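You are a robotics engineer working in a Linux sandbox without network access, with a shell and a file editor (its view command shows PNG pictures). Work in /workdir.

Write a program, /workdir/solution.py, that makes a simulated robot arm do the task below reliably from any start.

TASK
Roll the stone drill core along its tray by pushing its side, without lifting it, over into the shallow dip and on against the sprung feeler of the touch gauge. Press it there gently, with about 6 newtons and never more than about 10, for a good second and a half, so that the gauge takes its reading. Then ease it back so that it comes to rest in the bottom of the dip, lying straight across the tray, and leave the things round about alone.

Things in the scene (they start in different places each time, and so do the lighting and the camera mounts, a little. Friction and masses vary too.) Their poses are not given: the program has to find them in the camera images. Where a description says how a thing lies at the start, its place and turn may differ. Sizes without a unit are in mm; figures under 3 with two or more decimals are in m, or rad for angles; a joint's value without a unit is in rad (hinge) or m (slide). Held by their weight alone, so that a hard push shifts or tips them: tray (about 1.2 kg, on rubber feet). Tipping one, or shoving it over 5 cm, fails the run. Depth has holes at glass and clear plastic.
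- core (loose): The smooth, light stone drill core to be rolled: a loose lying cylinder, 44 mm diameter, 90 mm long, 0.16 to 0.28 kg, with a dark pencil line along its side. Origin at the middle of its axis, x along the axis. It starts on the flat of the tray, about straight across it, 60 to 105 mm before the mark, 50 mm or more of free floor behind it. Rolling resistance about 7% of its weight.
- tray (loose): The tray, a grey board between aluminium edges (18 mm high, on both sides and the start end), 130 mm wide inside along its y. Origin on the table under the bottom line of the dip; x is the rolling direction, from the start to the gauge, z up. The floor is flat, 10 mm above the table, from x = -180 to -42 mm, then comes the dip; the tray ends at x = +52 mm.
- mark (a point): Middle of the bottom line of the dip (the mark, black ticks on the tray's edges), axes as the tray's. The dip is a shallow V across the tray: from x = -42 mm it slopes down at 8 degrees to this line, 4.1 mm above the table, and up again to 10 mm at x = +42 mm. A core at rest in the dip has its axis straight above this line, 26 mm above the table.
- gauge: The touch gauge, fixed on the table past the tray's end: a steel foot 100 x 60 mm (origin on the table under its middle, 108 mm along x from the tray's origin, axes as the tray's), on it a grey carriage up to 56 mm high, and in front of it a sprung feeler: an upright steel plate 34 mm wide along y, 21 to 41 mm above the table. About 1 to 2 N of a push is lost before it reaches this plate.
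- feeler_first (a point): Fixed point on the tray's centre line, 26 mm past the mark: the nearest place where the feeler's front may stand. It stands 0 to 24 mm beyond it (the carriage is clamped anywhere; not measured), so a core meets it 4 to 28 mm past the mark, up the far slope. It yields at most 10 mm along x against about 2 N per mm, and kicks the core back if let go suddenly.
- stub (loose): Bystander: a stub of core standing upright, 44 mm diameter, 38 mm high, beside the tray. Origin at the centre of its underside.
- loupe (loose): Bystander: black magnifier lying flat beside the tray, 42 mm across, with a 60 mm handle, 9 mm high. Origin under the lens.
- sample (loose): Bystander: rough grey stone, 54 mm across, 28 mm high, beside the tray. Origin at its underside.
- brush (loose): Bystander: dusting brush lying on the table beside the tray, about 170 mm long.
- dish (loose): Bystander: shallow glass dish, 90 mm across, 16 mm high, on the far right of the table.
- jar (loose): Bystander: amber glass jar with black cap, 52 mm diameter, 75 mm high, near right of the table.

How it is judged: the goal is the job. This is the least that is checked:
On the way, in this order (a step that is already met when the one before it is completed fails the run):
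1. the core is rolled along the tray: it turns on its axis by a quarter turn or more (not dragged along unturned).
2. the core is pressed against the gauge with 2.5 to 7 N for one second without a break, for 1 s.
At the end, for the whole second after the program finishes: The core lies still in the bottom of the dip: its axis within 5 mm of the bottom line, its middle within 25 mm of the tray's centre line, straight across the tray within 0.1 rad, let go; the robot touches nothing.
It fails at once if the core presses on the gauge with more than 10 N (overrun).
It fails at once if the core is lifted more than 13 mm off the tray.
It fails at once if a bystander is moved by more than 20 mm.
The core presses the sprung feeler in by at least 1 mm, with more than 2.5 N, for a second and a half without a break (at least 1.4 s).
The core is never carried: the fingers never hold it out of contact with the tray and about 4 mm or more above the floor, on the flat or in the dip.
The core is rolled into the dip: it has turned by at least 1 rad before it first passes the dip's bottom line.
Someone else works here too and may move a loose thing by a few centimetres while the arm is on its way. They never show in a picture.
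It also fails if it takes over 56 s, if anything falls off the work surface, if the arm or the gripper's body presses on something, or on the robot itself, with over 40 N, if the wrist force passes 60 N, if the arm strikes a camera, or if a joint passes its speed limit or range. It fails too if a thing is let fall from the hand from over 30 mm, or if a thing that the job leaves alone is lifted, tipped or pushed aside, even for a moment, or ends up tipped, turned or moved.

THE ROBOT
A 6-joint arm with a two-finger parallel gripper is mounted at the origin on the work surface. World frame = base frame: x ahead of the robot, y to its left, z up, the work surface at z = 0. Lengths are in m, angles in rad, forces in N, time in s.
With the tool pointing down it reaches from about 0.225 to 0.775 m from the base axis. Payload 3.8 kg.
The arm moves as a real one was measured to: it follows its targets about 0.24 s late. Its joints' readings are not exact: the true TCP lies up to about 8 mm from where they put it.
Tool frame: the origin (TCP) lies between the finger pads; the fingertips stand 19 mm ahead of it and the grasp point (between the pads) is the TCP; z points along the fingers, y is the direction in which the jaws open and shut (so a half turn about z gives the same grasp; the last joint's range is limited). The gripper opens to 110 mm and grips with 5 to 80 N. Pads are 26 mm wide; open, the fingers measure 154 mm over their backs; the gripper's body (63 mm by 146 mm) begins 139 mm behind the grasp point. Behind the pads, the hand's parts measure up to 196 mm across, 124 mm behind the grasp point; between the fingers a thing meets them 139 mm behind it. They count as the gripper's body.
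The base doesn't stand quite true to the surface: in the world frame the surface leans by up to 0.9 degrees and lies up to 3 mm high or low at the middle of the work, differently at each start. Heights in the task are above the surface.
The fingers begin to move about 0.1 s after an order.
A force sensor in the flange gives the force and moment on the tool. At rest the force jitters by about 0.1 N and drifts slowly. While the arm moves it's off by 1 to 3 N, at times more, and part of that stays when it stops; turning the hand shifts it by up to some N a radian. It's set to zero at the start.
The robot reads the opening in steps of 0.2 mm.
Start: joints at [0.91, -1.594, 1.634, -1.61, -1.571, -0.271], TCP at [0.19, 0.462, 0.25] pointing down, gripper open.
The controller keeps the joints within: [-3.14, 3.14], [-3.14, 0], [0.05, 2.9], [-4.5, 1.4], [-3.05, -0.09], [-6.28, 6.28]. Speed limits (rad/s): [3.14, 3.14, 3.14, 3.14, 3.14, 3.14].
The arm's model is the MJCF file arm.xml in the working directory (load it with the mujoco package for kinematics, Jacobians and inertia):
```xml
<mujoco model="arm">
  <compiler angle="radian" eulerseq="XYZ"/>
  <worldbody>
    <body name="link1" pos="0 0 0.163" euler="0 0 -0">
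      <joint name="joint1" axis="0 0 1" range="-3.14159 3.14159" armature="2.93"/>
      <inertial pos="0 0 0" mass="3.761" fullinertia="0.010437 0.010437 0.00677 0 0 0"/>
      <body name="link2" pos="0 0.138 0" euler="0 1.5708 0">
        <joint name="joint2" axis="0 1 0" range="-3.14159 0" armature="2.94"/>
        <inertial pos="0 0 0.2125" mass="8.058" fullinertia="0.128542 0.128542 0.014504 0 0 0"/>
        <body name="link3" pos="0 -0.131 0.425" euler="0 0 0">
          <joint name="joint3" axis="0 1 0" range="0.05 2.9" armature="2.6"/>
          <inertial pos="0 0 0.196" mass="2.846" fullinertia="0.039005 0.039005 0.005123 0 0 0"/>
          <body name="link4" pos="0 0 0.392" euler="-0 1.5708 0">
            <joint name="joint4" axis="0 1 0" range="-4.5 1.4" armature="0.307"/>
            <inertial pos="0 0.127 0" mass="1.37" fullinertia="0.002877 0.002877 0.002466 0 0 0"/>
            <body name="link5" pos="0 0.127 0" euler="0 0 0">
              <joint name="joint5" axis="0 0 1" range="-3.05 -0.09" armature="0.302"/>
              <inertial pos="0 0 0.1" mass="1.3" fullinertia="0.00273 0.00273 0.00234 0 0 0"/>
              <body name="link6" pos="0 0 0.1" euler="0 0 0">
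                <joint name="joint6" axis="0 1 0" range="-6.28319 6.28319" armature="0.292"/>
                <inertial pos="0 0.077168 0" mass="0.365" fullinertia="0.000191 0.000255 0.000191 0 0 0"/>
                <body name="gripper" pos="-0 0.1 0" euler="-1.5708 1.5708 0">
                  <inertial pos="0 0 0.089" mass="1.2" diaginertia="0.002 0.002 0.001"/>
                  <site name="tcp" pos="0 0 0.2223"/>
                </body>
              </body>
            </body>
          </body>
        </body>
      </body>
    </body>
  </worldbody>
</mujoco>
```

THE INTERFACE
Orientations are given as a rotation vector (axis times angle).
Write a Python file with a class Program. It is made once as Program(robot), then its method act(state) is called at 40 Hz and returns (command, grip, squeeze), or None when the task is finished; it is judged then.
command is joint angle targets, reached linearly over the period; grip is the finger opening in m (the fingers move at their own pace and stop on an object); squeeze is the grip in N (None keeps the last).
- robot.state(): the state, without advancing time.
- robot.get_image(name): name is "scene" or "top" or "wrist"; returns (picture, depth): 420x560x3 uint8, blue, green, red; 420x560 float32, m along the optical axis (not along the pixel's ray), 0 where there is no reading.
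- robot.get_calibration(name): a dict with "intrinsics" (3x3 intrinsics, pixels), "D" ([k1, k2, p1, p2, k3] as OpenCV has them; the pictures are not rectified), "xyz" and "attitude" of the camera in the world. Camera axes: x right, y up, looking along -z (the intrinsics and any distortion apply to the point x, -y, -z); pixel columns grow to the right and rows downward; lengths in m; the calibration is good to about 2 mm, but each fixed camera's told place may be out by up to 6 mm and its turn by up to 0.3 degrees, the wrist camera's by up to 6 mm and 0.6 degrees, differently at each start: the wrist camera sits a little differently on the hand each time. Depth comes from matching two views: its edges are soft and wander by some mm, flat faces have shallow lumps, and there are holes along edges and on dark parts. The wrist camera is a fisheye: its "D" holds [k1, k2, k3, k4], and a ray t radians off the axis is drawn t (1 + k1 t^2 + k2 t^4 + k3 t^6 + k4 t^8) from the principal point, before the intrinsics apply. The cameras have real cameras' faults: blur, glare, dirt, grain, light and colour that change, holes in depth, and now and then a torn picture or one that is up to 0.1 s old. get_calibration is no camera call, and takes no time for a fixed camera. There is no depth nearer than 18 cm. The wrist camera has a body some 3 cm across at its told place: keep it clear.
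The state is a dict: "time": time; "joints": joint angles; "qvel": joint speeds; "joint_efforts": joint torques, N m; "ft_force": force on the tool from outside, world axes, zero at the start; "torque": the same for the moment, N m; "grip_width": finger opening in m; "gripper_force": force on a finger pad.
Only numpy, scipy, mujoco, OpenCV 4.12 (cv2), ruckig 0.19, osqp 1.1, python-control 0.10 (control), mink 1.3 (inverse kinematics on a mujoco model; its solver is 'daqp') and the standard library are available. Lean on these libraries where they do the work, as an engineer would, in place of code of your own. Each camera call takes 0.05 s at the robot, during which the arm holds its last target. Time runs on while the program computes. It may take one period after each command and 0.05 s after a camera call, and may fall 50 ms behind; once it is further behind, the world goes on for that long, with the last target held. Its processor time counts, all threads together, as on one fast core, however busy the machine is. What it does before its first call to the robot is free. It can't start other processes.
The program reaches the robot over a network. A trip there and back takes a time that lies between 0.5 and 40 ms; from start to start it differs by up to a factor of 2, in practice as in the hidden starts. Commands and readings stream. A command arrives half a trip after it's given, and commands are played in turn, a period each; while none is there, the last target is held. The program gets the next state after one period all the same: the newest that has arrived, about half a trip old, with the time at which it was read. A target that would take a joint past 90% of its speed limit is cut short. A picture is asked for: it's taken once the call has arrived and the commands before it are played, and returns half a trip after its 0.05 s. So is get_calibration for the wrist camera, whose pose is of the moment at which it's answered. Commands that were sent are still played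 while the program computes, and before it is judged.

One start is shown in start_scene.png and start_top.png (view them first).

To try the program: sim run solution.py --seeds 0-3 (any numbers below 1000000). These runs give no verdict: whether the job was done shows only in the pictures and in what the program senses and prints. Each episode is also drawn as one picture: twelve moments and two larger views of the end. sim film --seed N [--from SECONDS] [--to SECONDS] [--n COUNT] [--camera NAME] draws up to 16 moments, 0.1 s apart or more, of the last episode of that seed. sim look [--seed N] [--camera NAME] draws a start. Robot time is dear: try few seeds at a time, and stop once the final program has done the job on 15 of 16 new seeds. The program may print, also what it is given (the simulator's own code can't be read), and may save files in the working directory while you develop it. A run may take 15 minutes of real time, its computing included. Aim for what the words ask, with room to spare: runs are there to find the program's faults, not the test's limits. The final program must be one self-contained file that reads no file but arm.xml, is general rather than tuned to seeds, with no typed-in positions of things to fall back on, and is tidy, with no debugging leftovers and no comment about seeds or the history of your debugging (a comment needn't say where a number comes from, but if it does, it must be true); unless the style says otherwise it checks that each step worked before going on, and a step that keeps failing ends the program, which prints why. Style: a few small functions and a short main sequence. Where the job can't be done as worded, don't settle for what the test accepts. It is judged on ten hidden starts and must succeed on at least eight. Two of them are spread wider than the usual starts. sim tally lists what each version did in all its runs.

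View /workdir/start_scene.png

View /workdir/start_top.png

```bash
cd /workdir; ls -la; cat arm.xml | head -50; sim --help; sim run --help; sim look --help; sim film --help; nproc; python -V
```

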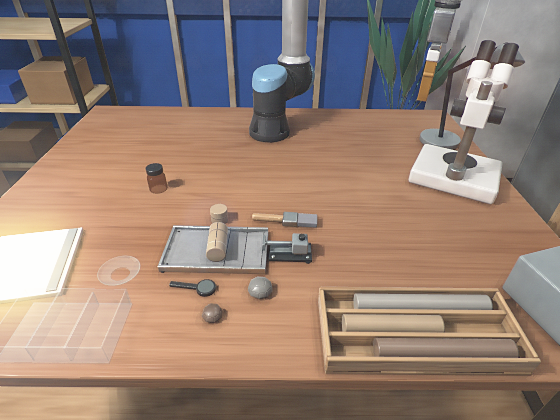

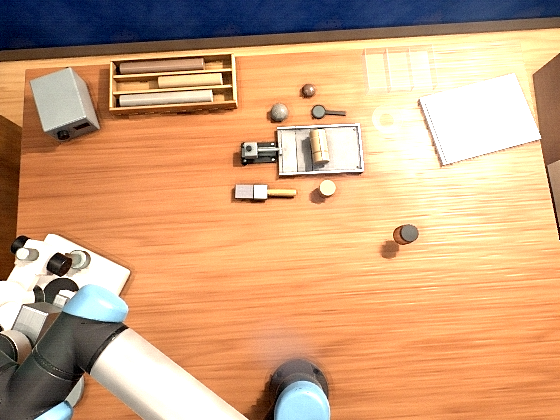

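```text
total 700
drwxr-xr-x  3 agent agent   4096 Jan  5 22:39 .
drwxr-xr-x 23 root  root    4096 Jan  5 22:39 ..
-rw-r--r--  1 agent agent   1907 Jan  1  1970 arm.xml
drwxr-xr-x  2 agent agent   4096 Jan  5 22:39 pics
-rw-r--r--  1 agent agent 336801 Jan  1  1970 start_scene.png
-rw-r--r--  1 agent agent 358911 Jan  1  1970 start_top.png
<mujoco model="arm">
  <compiler angle="radian" eulerseq="XYZ"/>
  <worldbody>
    <body name="link1" pos="0 0 0.163" euler="0 0 -0">
      <joint name="joint1" axis="0 0 1" range="-3.14159 3.14159" armature="2.93"/>
      <inertial pos="0 0 0" mass="3.761" fullinertia="0.010437 0.010437 0.00677 0 0 0"/>
      <body name="link2" pos="0 0.138 0" euler="0 1.5708 0">
        <joint name="joint2" axis="0 1 0" range="-3.14159 0" armature="2.94"/>
        <inertial pos="0 0 0.2125" mass="8.058" fullinertia="0.128542 0.128542 0.014504 0 0 0"/>
        <body name="link3" pos="0 -0.131 0.425" euler="0 0 0">
          <joint name="joint3" axis="0 1 0" range="0.05 2.9" armature="2.6"/>
          <inertial pos="0 0 0.196" mass="2.846" fullinertia="0.039005 0.039005 0.005123 0 0 0"/>
          <body name="link4" pos="0 0 0.392" euler="-0 1.5708 0">
            <joint name="joint4" axis="0 1 0" range="-4.5 1.4" armature="0.307"/>
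            <inertial pos="0 0.127 0" mass="1.37" fullinertia="0.002877 0.002877 0.002466 0 0 0"/>
            <body name="link5" pos="0 0.127 0" euler="0 0 0">
              <joint name="joint5" axis="0 0 1" range="-3.05 -0.09" armature="0.302"/>
              <inertial pos="0 0 0.1" mass="1.3" fullinertia="0.00273 0.00273 0.00234 0 0 0"/>
              <body name="link6" pos="0 0 0.1" euler="0 0 0">
                <joint name="joint6" axis="0 1 0" range="-6.28319 6.28319" armature="0.292"/>
                <inertial pos="0 0.077168 0" mass="0.365" fullinertia="0.000191 0.000255 0.000191 0 0 0"/>
                <body name="gripper" pos="-0 0.1 0" euler="-1.5708 1.5708 0">
                  <inertial pos="0 0 0.089" mass="1.2" diaginertia="0.002 0.002 0.001"/>
                  <site name="tcp" pos="0 0 0.2223"/>
                </body>
              </body>
            </body>
          </body>
        </body>
      </body>
    </body>
  </worldbody>
</mujoco>usage: sim [-h] {run,look,film,tally} ...

positional arguments:
  {run,look,film,tally}

options:
  -h, --help            show this help message and exit
usage: sim run [-h] [--seeds SEEDS] [--film] program

positional arguments:
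  program

options:
  -h, --help     show this help message and exit
  --seeds SEEDS
  --film
usage: sim look [-h] [--seed SEED] [--camera CAMERA]

options:
  -h, --help       show this help message and exit
  --seed SEED
  --camera CAMERA
usage: sim film [-h] [--seed SEED] [--from START] [--to STOP] [--n N]
                [--camera CAMERA]

options:
  -h, --help       show this help message and exit
  --seed SEED
  --from START
  --to STOP
  --n N
  --camera CAMERA
4
Python 3.13.15
```

```bash
cd /workdir; for s in 1 2 3 4 5 6; do sim look --seed $s --camera top; done; sim look --seed 1 --camera wrist; sim look --seed 1; ls pics; sim tally
```

```text
picture: /workdir/pics/look_1.png
picture: /workdir/pics/look_2.png
picture: /workdir/pics/look_3.png
picture: /workdir/pics/look_4.png
picture: /workdir/pics/look_5.png
picture: /workdir/pics/look_6.png
picture: /workdir/pics/look_7.png
picture: /workdir/pics/look_8.png
look_1.png
look_2.png
look_3.png
look_4.png
look_5.png
look_6.png
look_7.png
look_8.png
no runs yet
```

```bash
cd /workdir; python -c "
import cv2,numpy as np
I=[cv2.imread(f'pics/look_{i}.png') for i in range(1,9)]
print([i.shape for i in I])
I=[cv2.resize(i,(560,420)) for i in I]+[np.zeros((420,560,3),np.uint8)]
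cv2.imwrite('m.png',np.vstack([np.hstack(I[k:k+3]) for k in (0,3,6)]))"
```

View /workdir/m.png

```text
[(420, 560, 3), (420, 560, 3), (420, 560, 3), (420, 560, 3), (420, 560, 3), (420, 560, 3), (420, 560, 3), (420, 560, 3)]
```

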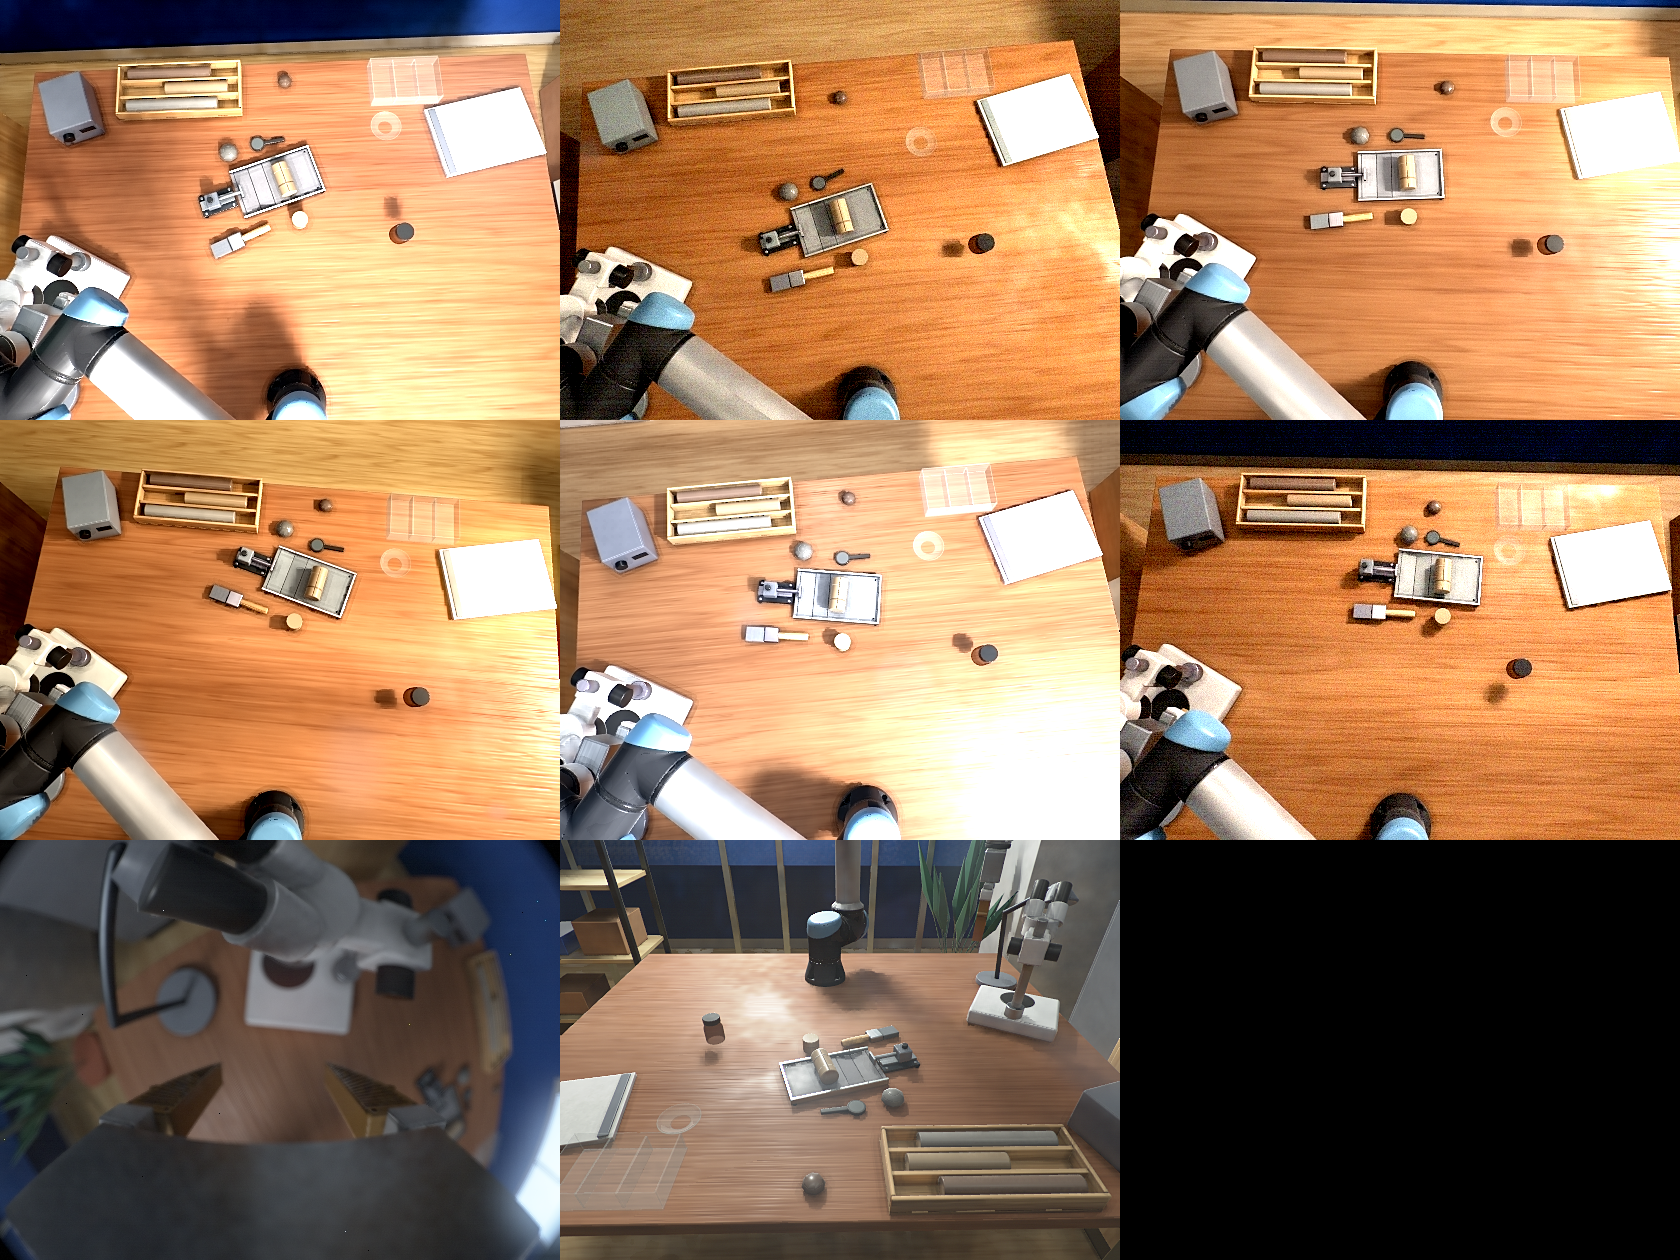

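```bash
cd /workdir; mkdir -p d; cat > cap.py <<'E'
import pickle,glob,numpy as np,time
class Program:
    def __init__(s,r):
        o={n:(*r.get_image(n),r.get_calibration(n)) for n in('top','scene','wrist')}
        o['top2']=(*r.get_image('top'),r.get_calibration('top'))
        o['state']=r.state()
        f='d/c%d.pkl'%(time.time_ns()//1000%10**10)
        pickle.dump(o,open(f,'wb')); print(f)
        print({n:o[n][2] for n in('top','scene','wrist')},o['state'])
    def act(s,st): return None
E
sim run cap.py --seeds 0-5 | cut -c1-1500 | head -60; ls d
```

```text
seed 0: ran (1.69 s)
  peaks (forces smoothed over 0.04 s; joint_speed as a share of its limit): {'wrist_N': 0.03, 'joint_speed': 0.0}
  printed:
    d/c4112876937.pkl
    {'top': {'intrinsics': array([[431.69875,   0.     , 276.805  ],
           [  0.     , 431.69875, 189.9875 ],
           [  0.     ,   0.     ,   1.     ]]), 'D': array([0., 0., 0., 0., 0.]), 'xyz': array([0.2822964 , 0.01454985, 1.16835856]), 'attitude': array([ 0.18277145, -0.17044097, -1.58898607])}, 'scene': {'intrinsics': array([[372.37375 ,   0.      , 279.618125],
           [  0.      , 372.37375 , 209.64875 ],
           [  0.      ,   0.      ,   1.      ]]), 'D': array([0., 0., 0., 0., 0.]), 'xyz': array([1.28276613, 0.04271878, 0.62412786]), 'attitude': array([0.72556354, 0.71874939, 1.47355691])}, 'wrist': {'intrinsics': array([[216.153,   0.   , 279.101],
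           [  0.   , 216.237, 211.187],
           [  0.   ,   0.   ,   1.   ]]), 'D': array([-0.02242,  0.00425, -0.00316,  0.00027]), 'xyz': array([0.21561296, 0.52233685, 0.45183967]), 'attitude': array([-0.19661039,  0.03948914, -0.38800249])}} {'time': 0.375, 'joints': array([ 0.909696, -1.594296,  1.6338  , -1.610304, -1.5708  , -0.271308]), 'qvel': array([-1.94508515e-04,  8.48743711e-05, -1.27035759e-04,  6.19337850e-04,
           -2.95640161e-04, -2.40821836e-04]), 'joint_efforts': array([ -0.03336578, -24.04300791, -24.49410509,  -2.7831828 ,
            -0.04496314,   0.03689572]), 'ft_force': array([-0.0109182 , -0.05293765,  0.11855573]), 'torque': array([ 8.41270814e-05, -9.24458379e-04,  3.43116742e-03]), 'gripper_force': 0.0, 'grip_width': 0.11052600000000001}
seed 1: ran (1.66 s)
  peaks (forces smoothed over 0.04 s; joint_speed as a share of its limit): {'wrist_N': 0.02, 'joint_speed': 0.0}
  printed:
    d/c4112227933.pkl
    {'top': {'intrinsics': array([[431.69875,   0.     , 276.805  ],
           [  0.     , 431.69875, 189.9875 ],
           [  0.     ,   0.     ,   1.     ]]), 'D': array([0., 0., 0., 0., 0.]), 'xyz': array([0.27925362, 0.03585433, 1.18985   ]), 'attitude': array([ 0.17686665, -0.17015332, -1.60347989])}, 'scene': {'intrinsics': array([[372.37375 ,   0.      , 279.618125],
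           [  0.      , 372.37375 , 209.64875 ],
           [  0.      ,   0.      ,   1.      ]]), 'D': array([0., 0., 0., 0., 0.]), 'xyz': array([1.29256874, 0.02699046, 0.57359633]), 'attitude': array([0.7611692 , 0.73693338, 1.42383067])}, 'wrist': {'intrinsics': array([[216.153,   0.   , 279.101],
           [  0.   , 216.237, 211.187],
           [  0.   ,   0.   ,   1.   ]]), 'D': array([-0.02242,  0.00425, -0.00316,  0.00027]), 'xyz': array([0.21560977, 0.52233793, 0.45184999]), 'attitude': array([-0.19661032,  0.03948904, -0.38800249])}} {'time': 0.3417, 'joints': array([ 0.909696, -1.594296,  1.6338  , -1.610304, -1.5708  , -0.271296]), 'qvel': array([ 6.35994312e-04, -4.99489016e-05, -1.45172528e-03,  7.25511434e-04,
            4.44792849e-04, -2.40694687e-04]), 'joint_efforts': array([-3.54487598e-01, -2.34357662e+01, -2.46129696e+01, -2.85164137e+00,
           -7.16203157e-02,  2.42431378e-02]), 'ft_force': array([ 0.15222947, -0.13856559,  0.15483967]), 'torque': array([-0.0047298 ,  0.00391871,  0.00481733]), 'gripper_force': 0.0, 'grip_width': 0.11052600000000001}
seed 2: ran (1.61 s)
  peaks (forces smoothed over 0.04 s; joint_speed as a share of its limit): {'wrist_N': 0.03, 'joint_speed': 0.0}
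  printed:
    d/c4112107099.pkl
    {'top': {'intrinsics': array([[431.69875,   0.     , 276.805  ],
           [  0.     , 431.69875, 189.9875 ],
           [  0.     ,   0.     ,   1.     ]]), 'D': array([0., 0., 0., 0., 0.]), 'xyz': array([0.27277331, 0.03943254, 1.19096398]), 'attitude': array([ 0.18103176, -0.18631796, -1.6607897 ])}, 'scene': {'intrinsics': array([[372.37375 ,   0.      , 279.618125],
           [  0.      , 372.37375 , 209.64875 ],
           [  0.      ,   0.      ,   1.      ]]), 'D': array([0., 0., 0., 0., 0.]), 'xyz': array([1.30029954, 0.04775825, 0.60894081]), 'attitude': array([0.71056917, 0.74298636, 1.46887707])}, 'wrist': {'intrinsics': array([[216.153,   0.   , 279.101],
           [  0.   , 216.237, 211.187],
           [  0.   ,   0.   ,   1.   ]]), 'D': array([-0.02242,  0.00425, -0.00316,  0.00027]), 'xyz': array([0.21560049, 0.52232594, 0.45186093]), 'attitude': array([-0.19661045,  0.0394891 , -0.38800264])}} {'time': 0.3, 'joints': array([ 0.909708, -1.594296,  1.6338  , -1.610304, -1.5708  , -0.271296]), 'qvel': array([-7.99081984e-05, -6.13497435e-04,  2.53633634e-04,  4.05710929e-04,
           -4.26656686e-04,  9.53274249e-04]), 'joint_efforts': array([ 6.62593354e-02, -2.42195948e+01, -2.45160327e+01, -2.76666832e+00,
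           -1.19045751e-02,  1.89369637e-03]), 'ft_force': array([ 0.09293493, -0.11663401,  0.03133027]), 'torque': array([-0.00098847,  0.00758433,  0.00124149]), 'gripper_force': 0.0, 'grip_width': 0.11052600000000001}
seed 3: ran (1.69 s)
  peaks (forces smoothed over 0.04 s; joint_speed as a share of its limit): {'wrist_N': 0.05, 'joint_speed': 0.0}
  printed:
    d/c4112008878.pkl
    {'top': {'intrinsics': array([[431.69875,   0.     , 276.805  ],
           [  0.     , 431.69875, 189.9875 ],
           [  0.     ,   0.     ,   1.     ]]), 'D': array([0., 0., 0., 0., 0.]), 'xyz': array([0.27123207, 0.02989632, 1.18693989]), 'attitude': array([ 0.17573596, -0.15673611, -1.54238319])}, 'scene': {'intrinsics': array([[372.37375 ,   0.      , 279.618125],
           [  0.      , 372.37375 , 209.64875 ],
           [  0.      ,   0.      ,   1.      ]]), 'D': array([0., 0., 0., 0., 0.]), 'xyz': array([1.2920084 , 0.0360008 , 0.61768839]), 'attitude': array([0.70716092, 0.72189052, 1.46377921])}, 'wrist': {'intrinsics': array([[216.153,   0.   , 279.101],
           [  0.   , 216.237, 211.187],
           [  0.   ,   0.   ,   1.   ]]), 'D': array([-0.02242,  0.00425, -0.00316,  0.00027]), 'xyz': array([0.21560931, 0.52233374, 0.45184578]), 'attitude': array([-0.19661046,  0.03948908, -0.38800257])}} {'time': 0.375, 'joints': array([ 0.909696, -1.594296,  1.6338  , -1.610304, -1.5708  , -0.271308]), 'qvel': array([ 3.56742479e-05, -1.80884681e-04, -1.84588095e-03, -1.47935324e-04,
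           -9.58990181e-05,  1.17941950e-03]), 'joint_efforts': array([  0.40071134, -24.29081012, -24.50377201,  -2.75844336,
             0.04330402,  -0.03375586]), 'ft_force': array([ 0.02850776, -0.06876771, -0.0430521 ]), 'torque': array([0.01478909, 0.00082736, 0.00266995]), 'gripper_force': 0.0, 'grip_width': 0.11052600000000001}
seed 4: ran (1.61 s)
  peaks (forces smoothed over 0.04 s; joint_speed as a share of its limit): {'wrist_N': 0.03, 'joint_speed': 0.0}
  printed:
    d/c4114629365.pkl
    {'top': {'intrinsics': array([[431.69875,   0.     , 276.805  ],
           [  0.     , 431.69875, 189.9875 ],
           [  0.     ,   0.     ,   1.     ]]), 'D': array([0., 0., 0., 0., 0.]), 'xyz': array([0.27606204, 0.02493189, 1.1954623 ]), 'attitude': array([ 0.1766888 , -0.17149581, -1.48060726])}, 'scene': {'intrinsics': array([[372.37375 ,   0.      , 279.618125],
           [  0.      , 372.37375 , 209.64875 ],
c4112008878.pkl
c4112107099.pkl
c4112227933.pkl
c4112876937.pkl
c4114623087.pkl
c4114629365.pkl
```

```bash
cd /workdir; cat > v.py <<'E'
import pickle,glob,numpy as np,cv2,mujoco
from scipy.spatial.transform import Rotation as R
rows=[]
for f in sorted(glob.glob('d/c*.pkl'))[:4]:
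    o=pickle.load(open(f,'rb')); row=[]
    for n in('top','scene'):
        im,d,c=o[n];K=c['intrinsics'];v,u=np.mgrid[:420,:560]
        P=np.stack([(u-K[0,2])/K[0,0]*d,-(v-K[1,2])/K[1,1]*d,-d],-1)@R.from_rotvec(c['attitude']).as_matrix().T+c['xyz']
        h=cv2.applyColorMap(np.clip((P[...,2]+.015)/.08*255,0,255).astype('u1'),cv2.COLORMAP_TURBO);h[d==0]=0
        sl=np.s_[100:280,180:380] if n=='top' else np.s_[140:320,150:350]
        row+=[cv2.resize(x[sl],None,fx=2,fy=2,interpolation=0) for x in(im,h)]
    rows.append(np.hstack(row))
cv2.imwrite('m.png',np.vstack(rows))
m=mujoco.MjModel.from_xml_path('arm.xml');D=mujoco.MjData(m);D.qpos[:]=o['state']['joints'];mujoco.mj_kinematics(m,D)
T=D.site_xmat[0].reshape(3,3);p=D.site_xpos[0];c=o['wrist'][2]
print(p,T,T.T@(c['xyz']-p),T.T@R.from_rotvec(c['attitude']).as_matrix(),sep='\n')
im,d,c=o['top'];K=c['intrinsics']
P=np.stack([(u-K[0,2])/K[0,0]*d,-(v-K[1,2])/K[1,1]*d,-d],-1)@R.from_rotvec(c['attitude']).as_matrix().T+c['xyz']
h=cv2.applyColorMap(np.clip(P[...,2]/.5*255,0,255).astype('u1'),cv2.COLORMAP_TURBO);h[d==0]=0
w=cv2.applyColorMap(np.clip(o['wrist'][1]/.6*255,0,255).astype('u1'),cv2.COLORMAP_TURBO)
cv2.imwrite('m2.png',np.vstack([np.hstack([im,h]),np.hstack([o['wrist'][0],w])]))
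E
python v.py
```

View /workdir/m.png

View /workdir/m2.png

```text
[0.18999355 0.46249408 0.25009935]
[[-3.79999726e-01 -9.24986599e-01 -2.75363732e-06]
 [-9.24986599e-01  3.79999726e-01 -3.75880228e-06]
 [ 4.52322316e-06  1.11873379e-06 -1.00000000e+00]]
[-0.06508821 -0.00095715 -0.20174062]
[[-4.27320170e-04 -9.80211089e-01 -1.97954637e-01]
 [-9.99999661e-01  5.58279539e-04 -6.05753785e-04]
 [ 7.04280601e-04  1.97954311e-01 -9.80210995e-01]]
```

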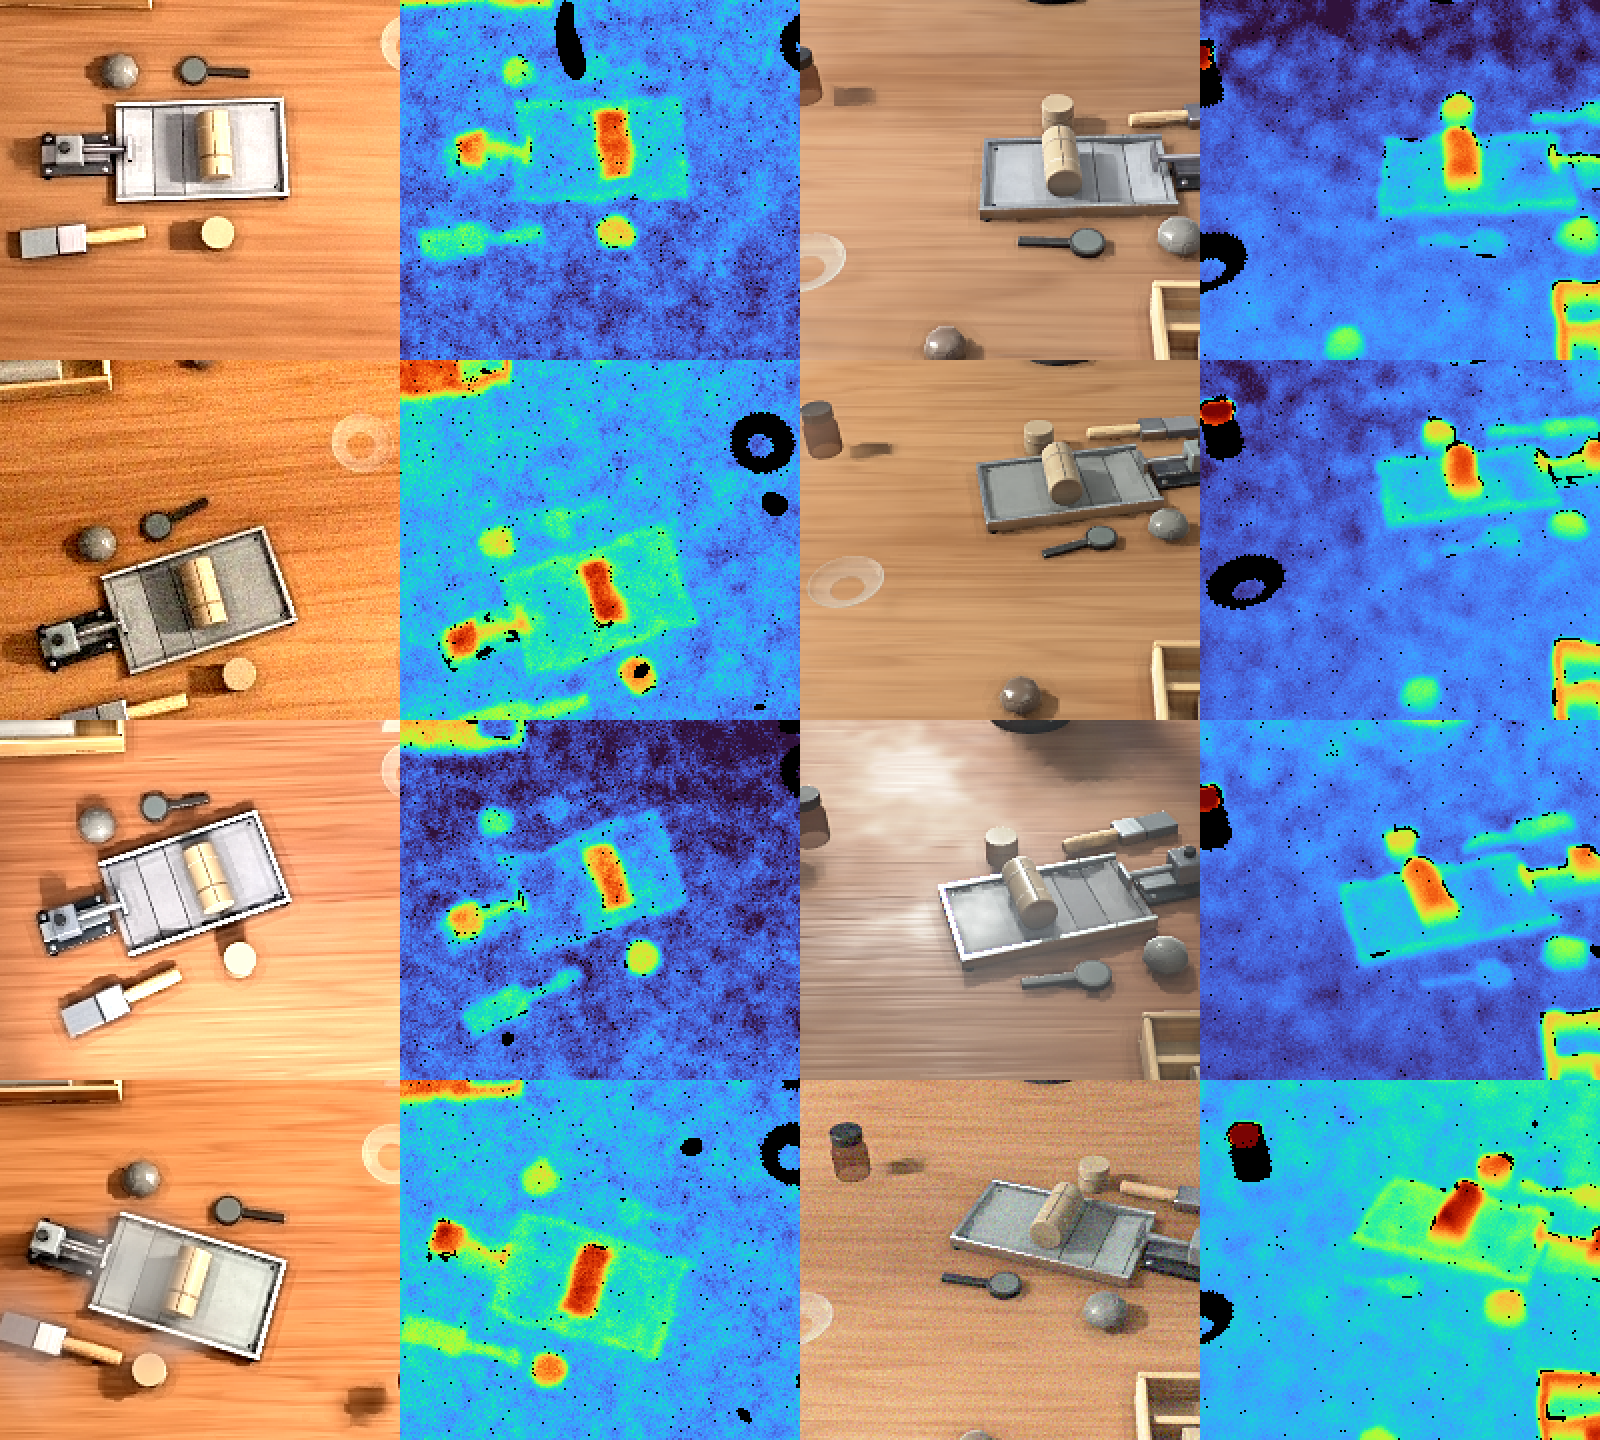

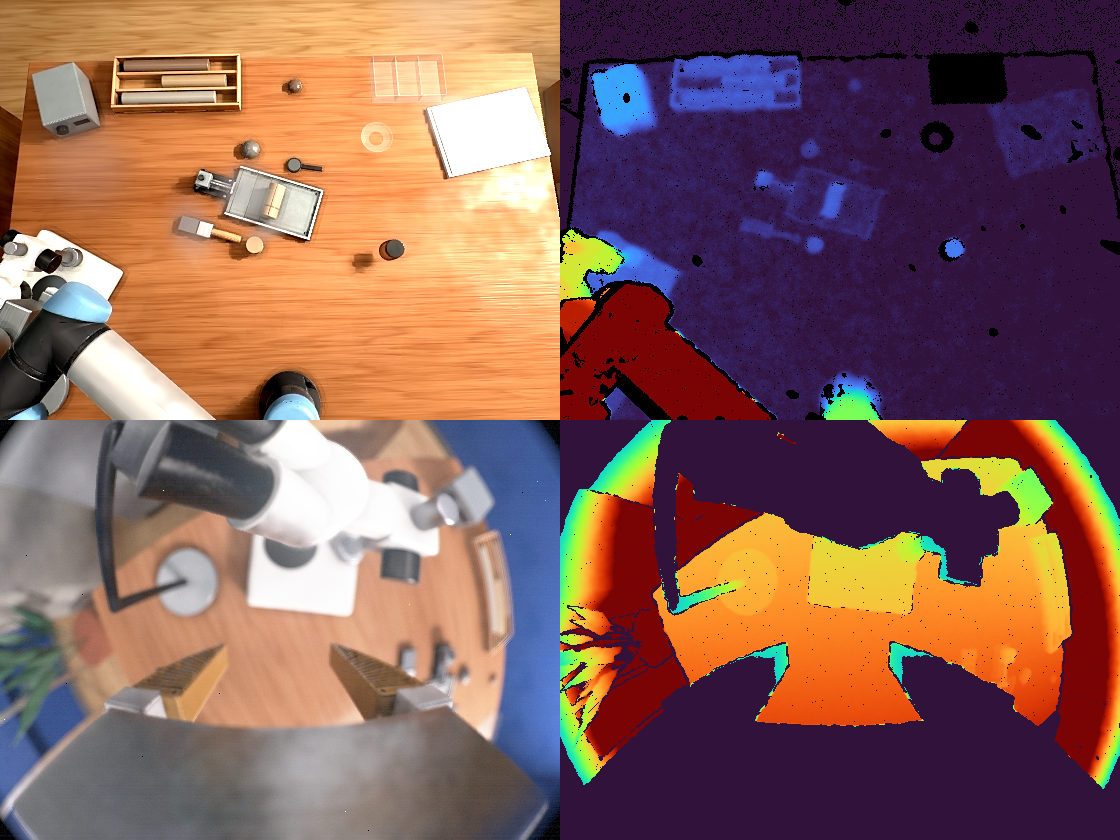

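```bash
cd /workdir; cat > base.py <<'E'
import cv2, mink, mujoco, numpy as np, ruckig
from scipy.optimize import least_squares
from scipy.spatial.transform import Rotation
DT=0.025
def cloud(depth,cal,fisheye):
    v,u=np.nonzero(depth>0); px=np.stack([u,v],-1).astype(float)[:,None]
    und=cv2.fisheye.undistortPoints if fisheye else cv2.undistortPoints
    xy=und(px,cal['intrinsics'],cal['D'])[:,0]
    rays=np.c_[xy[:,0],-xy[:,1],-np.ones(len(xy))]
    return Rotation.from_rotvec(cal['attitude']).apply(rays*depth[v,u,None])+cal['xyz']
def table_plane(P):
    P=P[np.abs(P[:,2])<.04][::7]; A=np.c_[P[:,:2],np.ones(len(P))]
    pl=np.array([0,0,np.median(P[:,2])])
    for band in(.015,.01,.006,.004,.004):
        k=np.abs(P[:,2]-A@pl)<band; pl=np.linalg.lstsq(A[k],P[k,2],rcond=None)[0]
    return pl
def coarse(P):
    r=np.hypot(P[:,0],P[:,1]);P=P[(r>.2)&(r<.85)&(P[:,0]>0)]
    pl=table_plane(P);h=P[:,2]-P[:,:2]@pl[:2]-pl[2]
    hi=P[(h>.035)&(h<.07),:2]; ij=((hi-hi.min(0))/.005).astype(int)
    g=np.zeros(ij.max(0)+1,np.uint8);g[tuple(ij.T)]=1
    n,lab=cv2.connectedComponents(g);lab=lab[tuple(ij.T)];out=[]
    for k in range(1,n):
        b=hi[lab==k]
        if len(b)<100: continue
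        w,V=np.linalg.eigh(np.cov(b.T));s=np.sqrt(12*w)
        if .025<s[0]<.06 and .07<s[1]<.11:
            for d in(V[:,0],-V[:,0]):
                q=(P[:,:2]-b.mean(0))@np.array([d,[-d[1],d[0]]]).T
                out.append((h[(q[:,0]>.15)&(q[:,0]<.25)&(abs(q[:,1])<.03)].mean(),b.mean(0),np.arctan2(d[1],d[0]),s))
    return max(out,key=lambda o:o[0])
class Arm:
    def __init__(s,robot):
        s.m=mujoco.MjModel.from_xml_path('arm.xml');s.c=mink.Configuration(s.m);s.f=mink.Configuration(s.m)
        s.t=mink.FrameTask('tcp','site',1.,.3)
        s.state=robot.state();s.c.update(s.state['joints'])
        T=s.c.get_transform_frame_to_world('tcp','site');x=-T.rotation().as_matrix()[:,0]
        s.pose=np.r_[T.translation(),np.arctan2(x[1],x[0])]
    def tcp(s):
        s.f.update(s.state['joints']);return s.f.get_transform_frame_to_world('tcp','site').as_matrix()
    def cmd(s,pose):
        s.pose=np.array(pose)
        s.t.set_target(mink.SE3.from_rotation_and_translation(mink.SO3.from_rpy_radians(0,np.pi,pose[3]),s.pose[:3]))
        for _ in range(2): s.c.integrate_inplace(mink.solve_ik(s.c,[s.t],DT,'daqp',damping=1e-9),DT)
        return s.c.q
    def move(s,goal,v,a=.6):
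        i=ruckig.InputParameter(4);i.current_position=list(s.pose);i.target_position=list(goal)
        i.max_velocity=[v]*3+[1.];i.max_acceleration=[a]*3+[2.];i.max_jerk=[a*6]*3+[10.];i.synchronization=ruckig.Synchronization.Phase
        tr=ruckig.Trajectory(4);ruckig.Ruckig(4).calculate(i,tr)
        for t in np.arange(DT,tr.duration+DT,DT): yield s.cmd(tr.at_time(min(t,tr.duration))[0])
    def wait(s,T):
        for _ in range(round(T/DT)): yield s.c.q
E
cat base.py > cap2.py; cat >> cap2.py <<'E'
import pickle,time
class Program:
    def __init__(s,r):
        s.r=r;s.a=Arm(r);s.g=s.run();s.grip=.04
    def snap(s):
        o={n:(*s.r.get_image(n),s.r.get_calibration(n)) for n in('top','scene','wrist')}
        o['w2']=s.r.get_image('wrist');o['tcp']=s.a.tcp();o['state']=s.a.state;return o
    def run(s):
        r,a=s.r,s.a;O=[s.snap()]
        _,c,yaw,sz=coarse(cloud(*O[0]['top'][1:],False));print(c,yaw,sz)
        d=np.array([np.cos(yaw),np.sin(yaw)])
        for back,z in((.075,.16),(.047,.10)):
            yield from a.move(np.r_[c-back*d,z,yaw],.3);yield from a.wait(.7);O.append(s.snap());print(a.state['time'],a.state['ft_force'])
        f='d/h%d.pkl'%(abs(c[0]*1e4));pickle.dump(O,open(f,'wb'));print(f)
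    def act(s,st):
        s.a.state=st;q=next(s.g,None)
        return None if q is None else (q,s.grip,20)
E
python -c "
from base import *
import pickle,glob
for f in sorted(glob.glob('d/c*.pkl')):
    o=pickle.load(open(f,'rb'))
    for n in ('top','top2','scene'):print(n,coarse(cloud(*o[n][1:],False)))
" && sim run cap2.py --seeds 0-2
```

```text
top (np.float64(0.015463015909797975), array([0.57154194, 0.02179203]), np.float64(1.7272839201747099), array([0.03989198, 0.08932458]))
top2 (np.float64(0.01976467612261251), array([0.57184013, 0.02071805]), np.float64(1.6782811738685428), array([0.03869771, 0.08889387]))
scene (np.float64(-0.060492638136703414), array([0.57840683, 0.02498021]), np.float64(1.663237200893418), array([0.03879845, 0.10025333]))
top (np.float64(0.019016171042604477), array([0.46986087, 0.01888185]), np.float64(1.8295148527786693), array([0.03443569, 0.08357296]))
top2 (np.float64(0.014683686578885769), array([0.4672235 , 0.01949187]), np.float64(1.8415352686144608), array([0.03486735, 0.08385419]))
scene (np.float64(0.014457463654520256), array([0.47641712, 0.02154164]), np.float64(1.7127819220896323), array([0.03722976, 0.09545314]))
top (np.float64(0.017959304829135794), array([0.570356  , 0.01509529]), np.float64(1.8940878972716668), array([0.03795481, 0.09115874]))
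top2 (np.float64(0.0165454675608976), array([0.57058644, 0.01558263]), np.float64(1.9176079379712898), array([0.03543568, 0.09470924]))
scene (np.float64(0.02182135481331732), array([0.58683887, 0.00518227]), np.float64(1.8940838849283892), array([0.03851198, 0.10250788]))
top (np.float64(0.019138402412377613), array([0.51047726, 0.03116179]), np.float64(1.2275999478087691), array([0.03811092, 0.09113276]))
top2 (np.float64(0.017520739727395557), array([0.50986443, 0.03069797]), np.float64(1.232387971456094), array([0.0400269 , 0.09576266]))
scene (np.float64(-0.0016420982638583746), array([0.51007565, 0.03415562]), np.float64(-1.901605989724211), array([0.03771093, 0.10240229]))
top (np.float64(0.01595560419710081), array([0.57639597, 0.01455914]), np.float64(1.448474516996777), array([0.03893378, 0.09689684]))
top2 (np.float64(0.019284925816668977), array([0.57423095, 0.01457926]), np.float64(1.389057252106224), array([0.0384023, 0.0968472]))
scene (np.float64(-2.6600053109133437e-05), array([0.58852924, 0.01489943]), np.float64(-1.7978660222559728), array([0.03932462, 0.10226441]))
top (np.float64(0.006224254140270141), array([ 0.62535822, -0.06223955]), np.float64(1.422742479441381), array([0.03699242, 0.09481425]))
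top2 (np.float64(0.011957052103961086), array([ 0.62946842, -0.06293271]), np.float64(1.3895882630364786), array([0.03988974, 0.09038203]))
scene (np.float64(0.012500357379147935), array([ 0.6398246 , -0.05854331]), np.float64(1.3689089549751112), array([0.03668464, 0.10094658]))
seed 0: ran (7.06 s)
  peaks (forces smoothed over 0.04 s; joint_speed as a share of its limit): {'wrist_N': 1.05, 'joint_speed': 0.29}
  printed:
    [0.51047726 0.03116179] 1.2275999478087691 [0.03811092 0.09113276]
    3.425 [-0.49064816  0.26420992 -0.09578196]
    5.35 [-0.56466453  0.14140475  0.49390675]
    d/h5104.pkl
seed 1: ran (7.01 s)
  peaks (forces smoothed over 0.04 s; joint_speed as a share of its limit): {'wrist_N': 1.13, 'joint_speed': 0.41}
  printed:
    [0.570356   0.01509529] 1.8940878972716668 [0.03795481 0.09115874]
    3.4417 [2.16789805 4.12809919 0.05955227]
    5.325 [2.45204113 3.64524357 0.60593018]
    d/h5703.pkl
seed 2: ran (6.87 s)
  peaks (forces smoothed over 0.04 s; joint_speed as a share of its limit): {'wrist_N': 1.05, 'joint_speed': 0.4}
  printed:
    [0.46986087 0.01888185] 1.8295148527786693 [0.03443569 0.08357296]
    3.4 [0.19662491 1.34917691 0.06545896]
    5.2417 [0.35386907 1.23609236 0.08942431]
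    d/h4698.pkl
seed 0 drawn, picture: /workdir/pics/film_9_0.png
seed 1 drawn, picture: /workdir/pics/film_9_1.png
seed 2 drawn, picture: /workdir/pics/film_9_2.png
3 run
```

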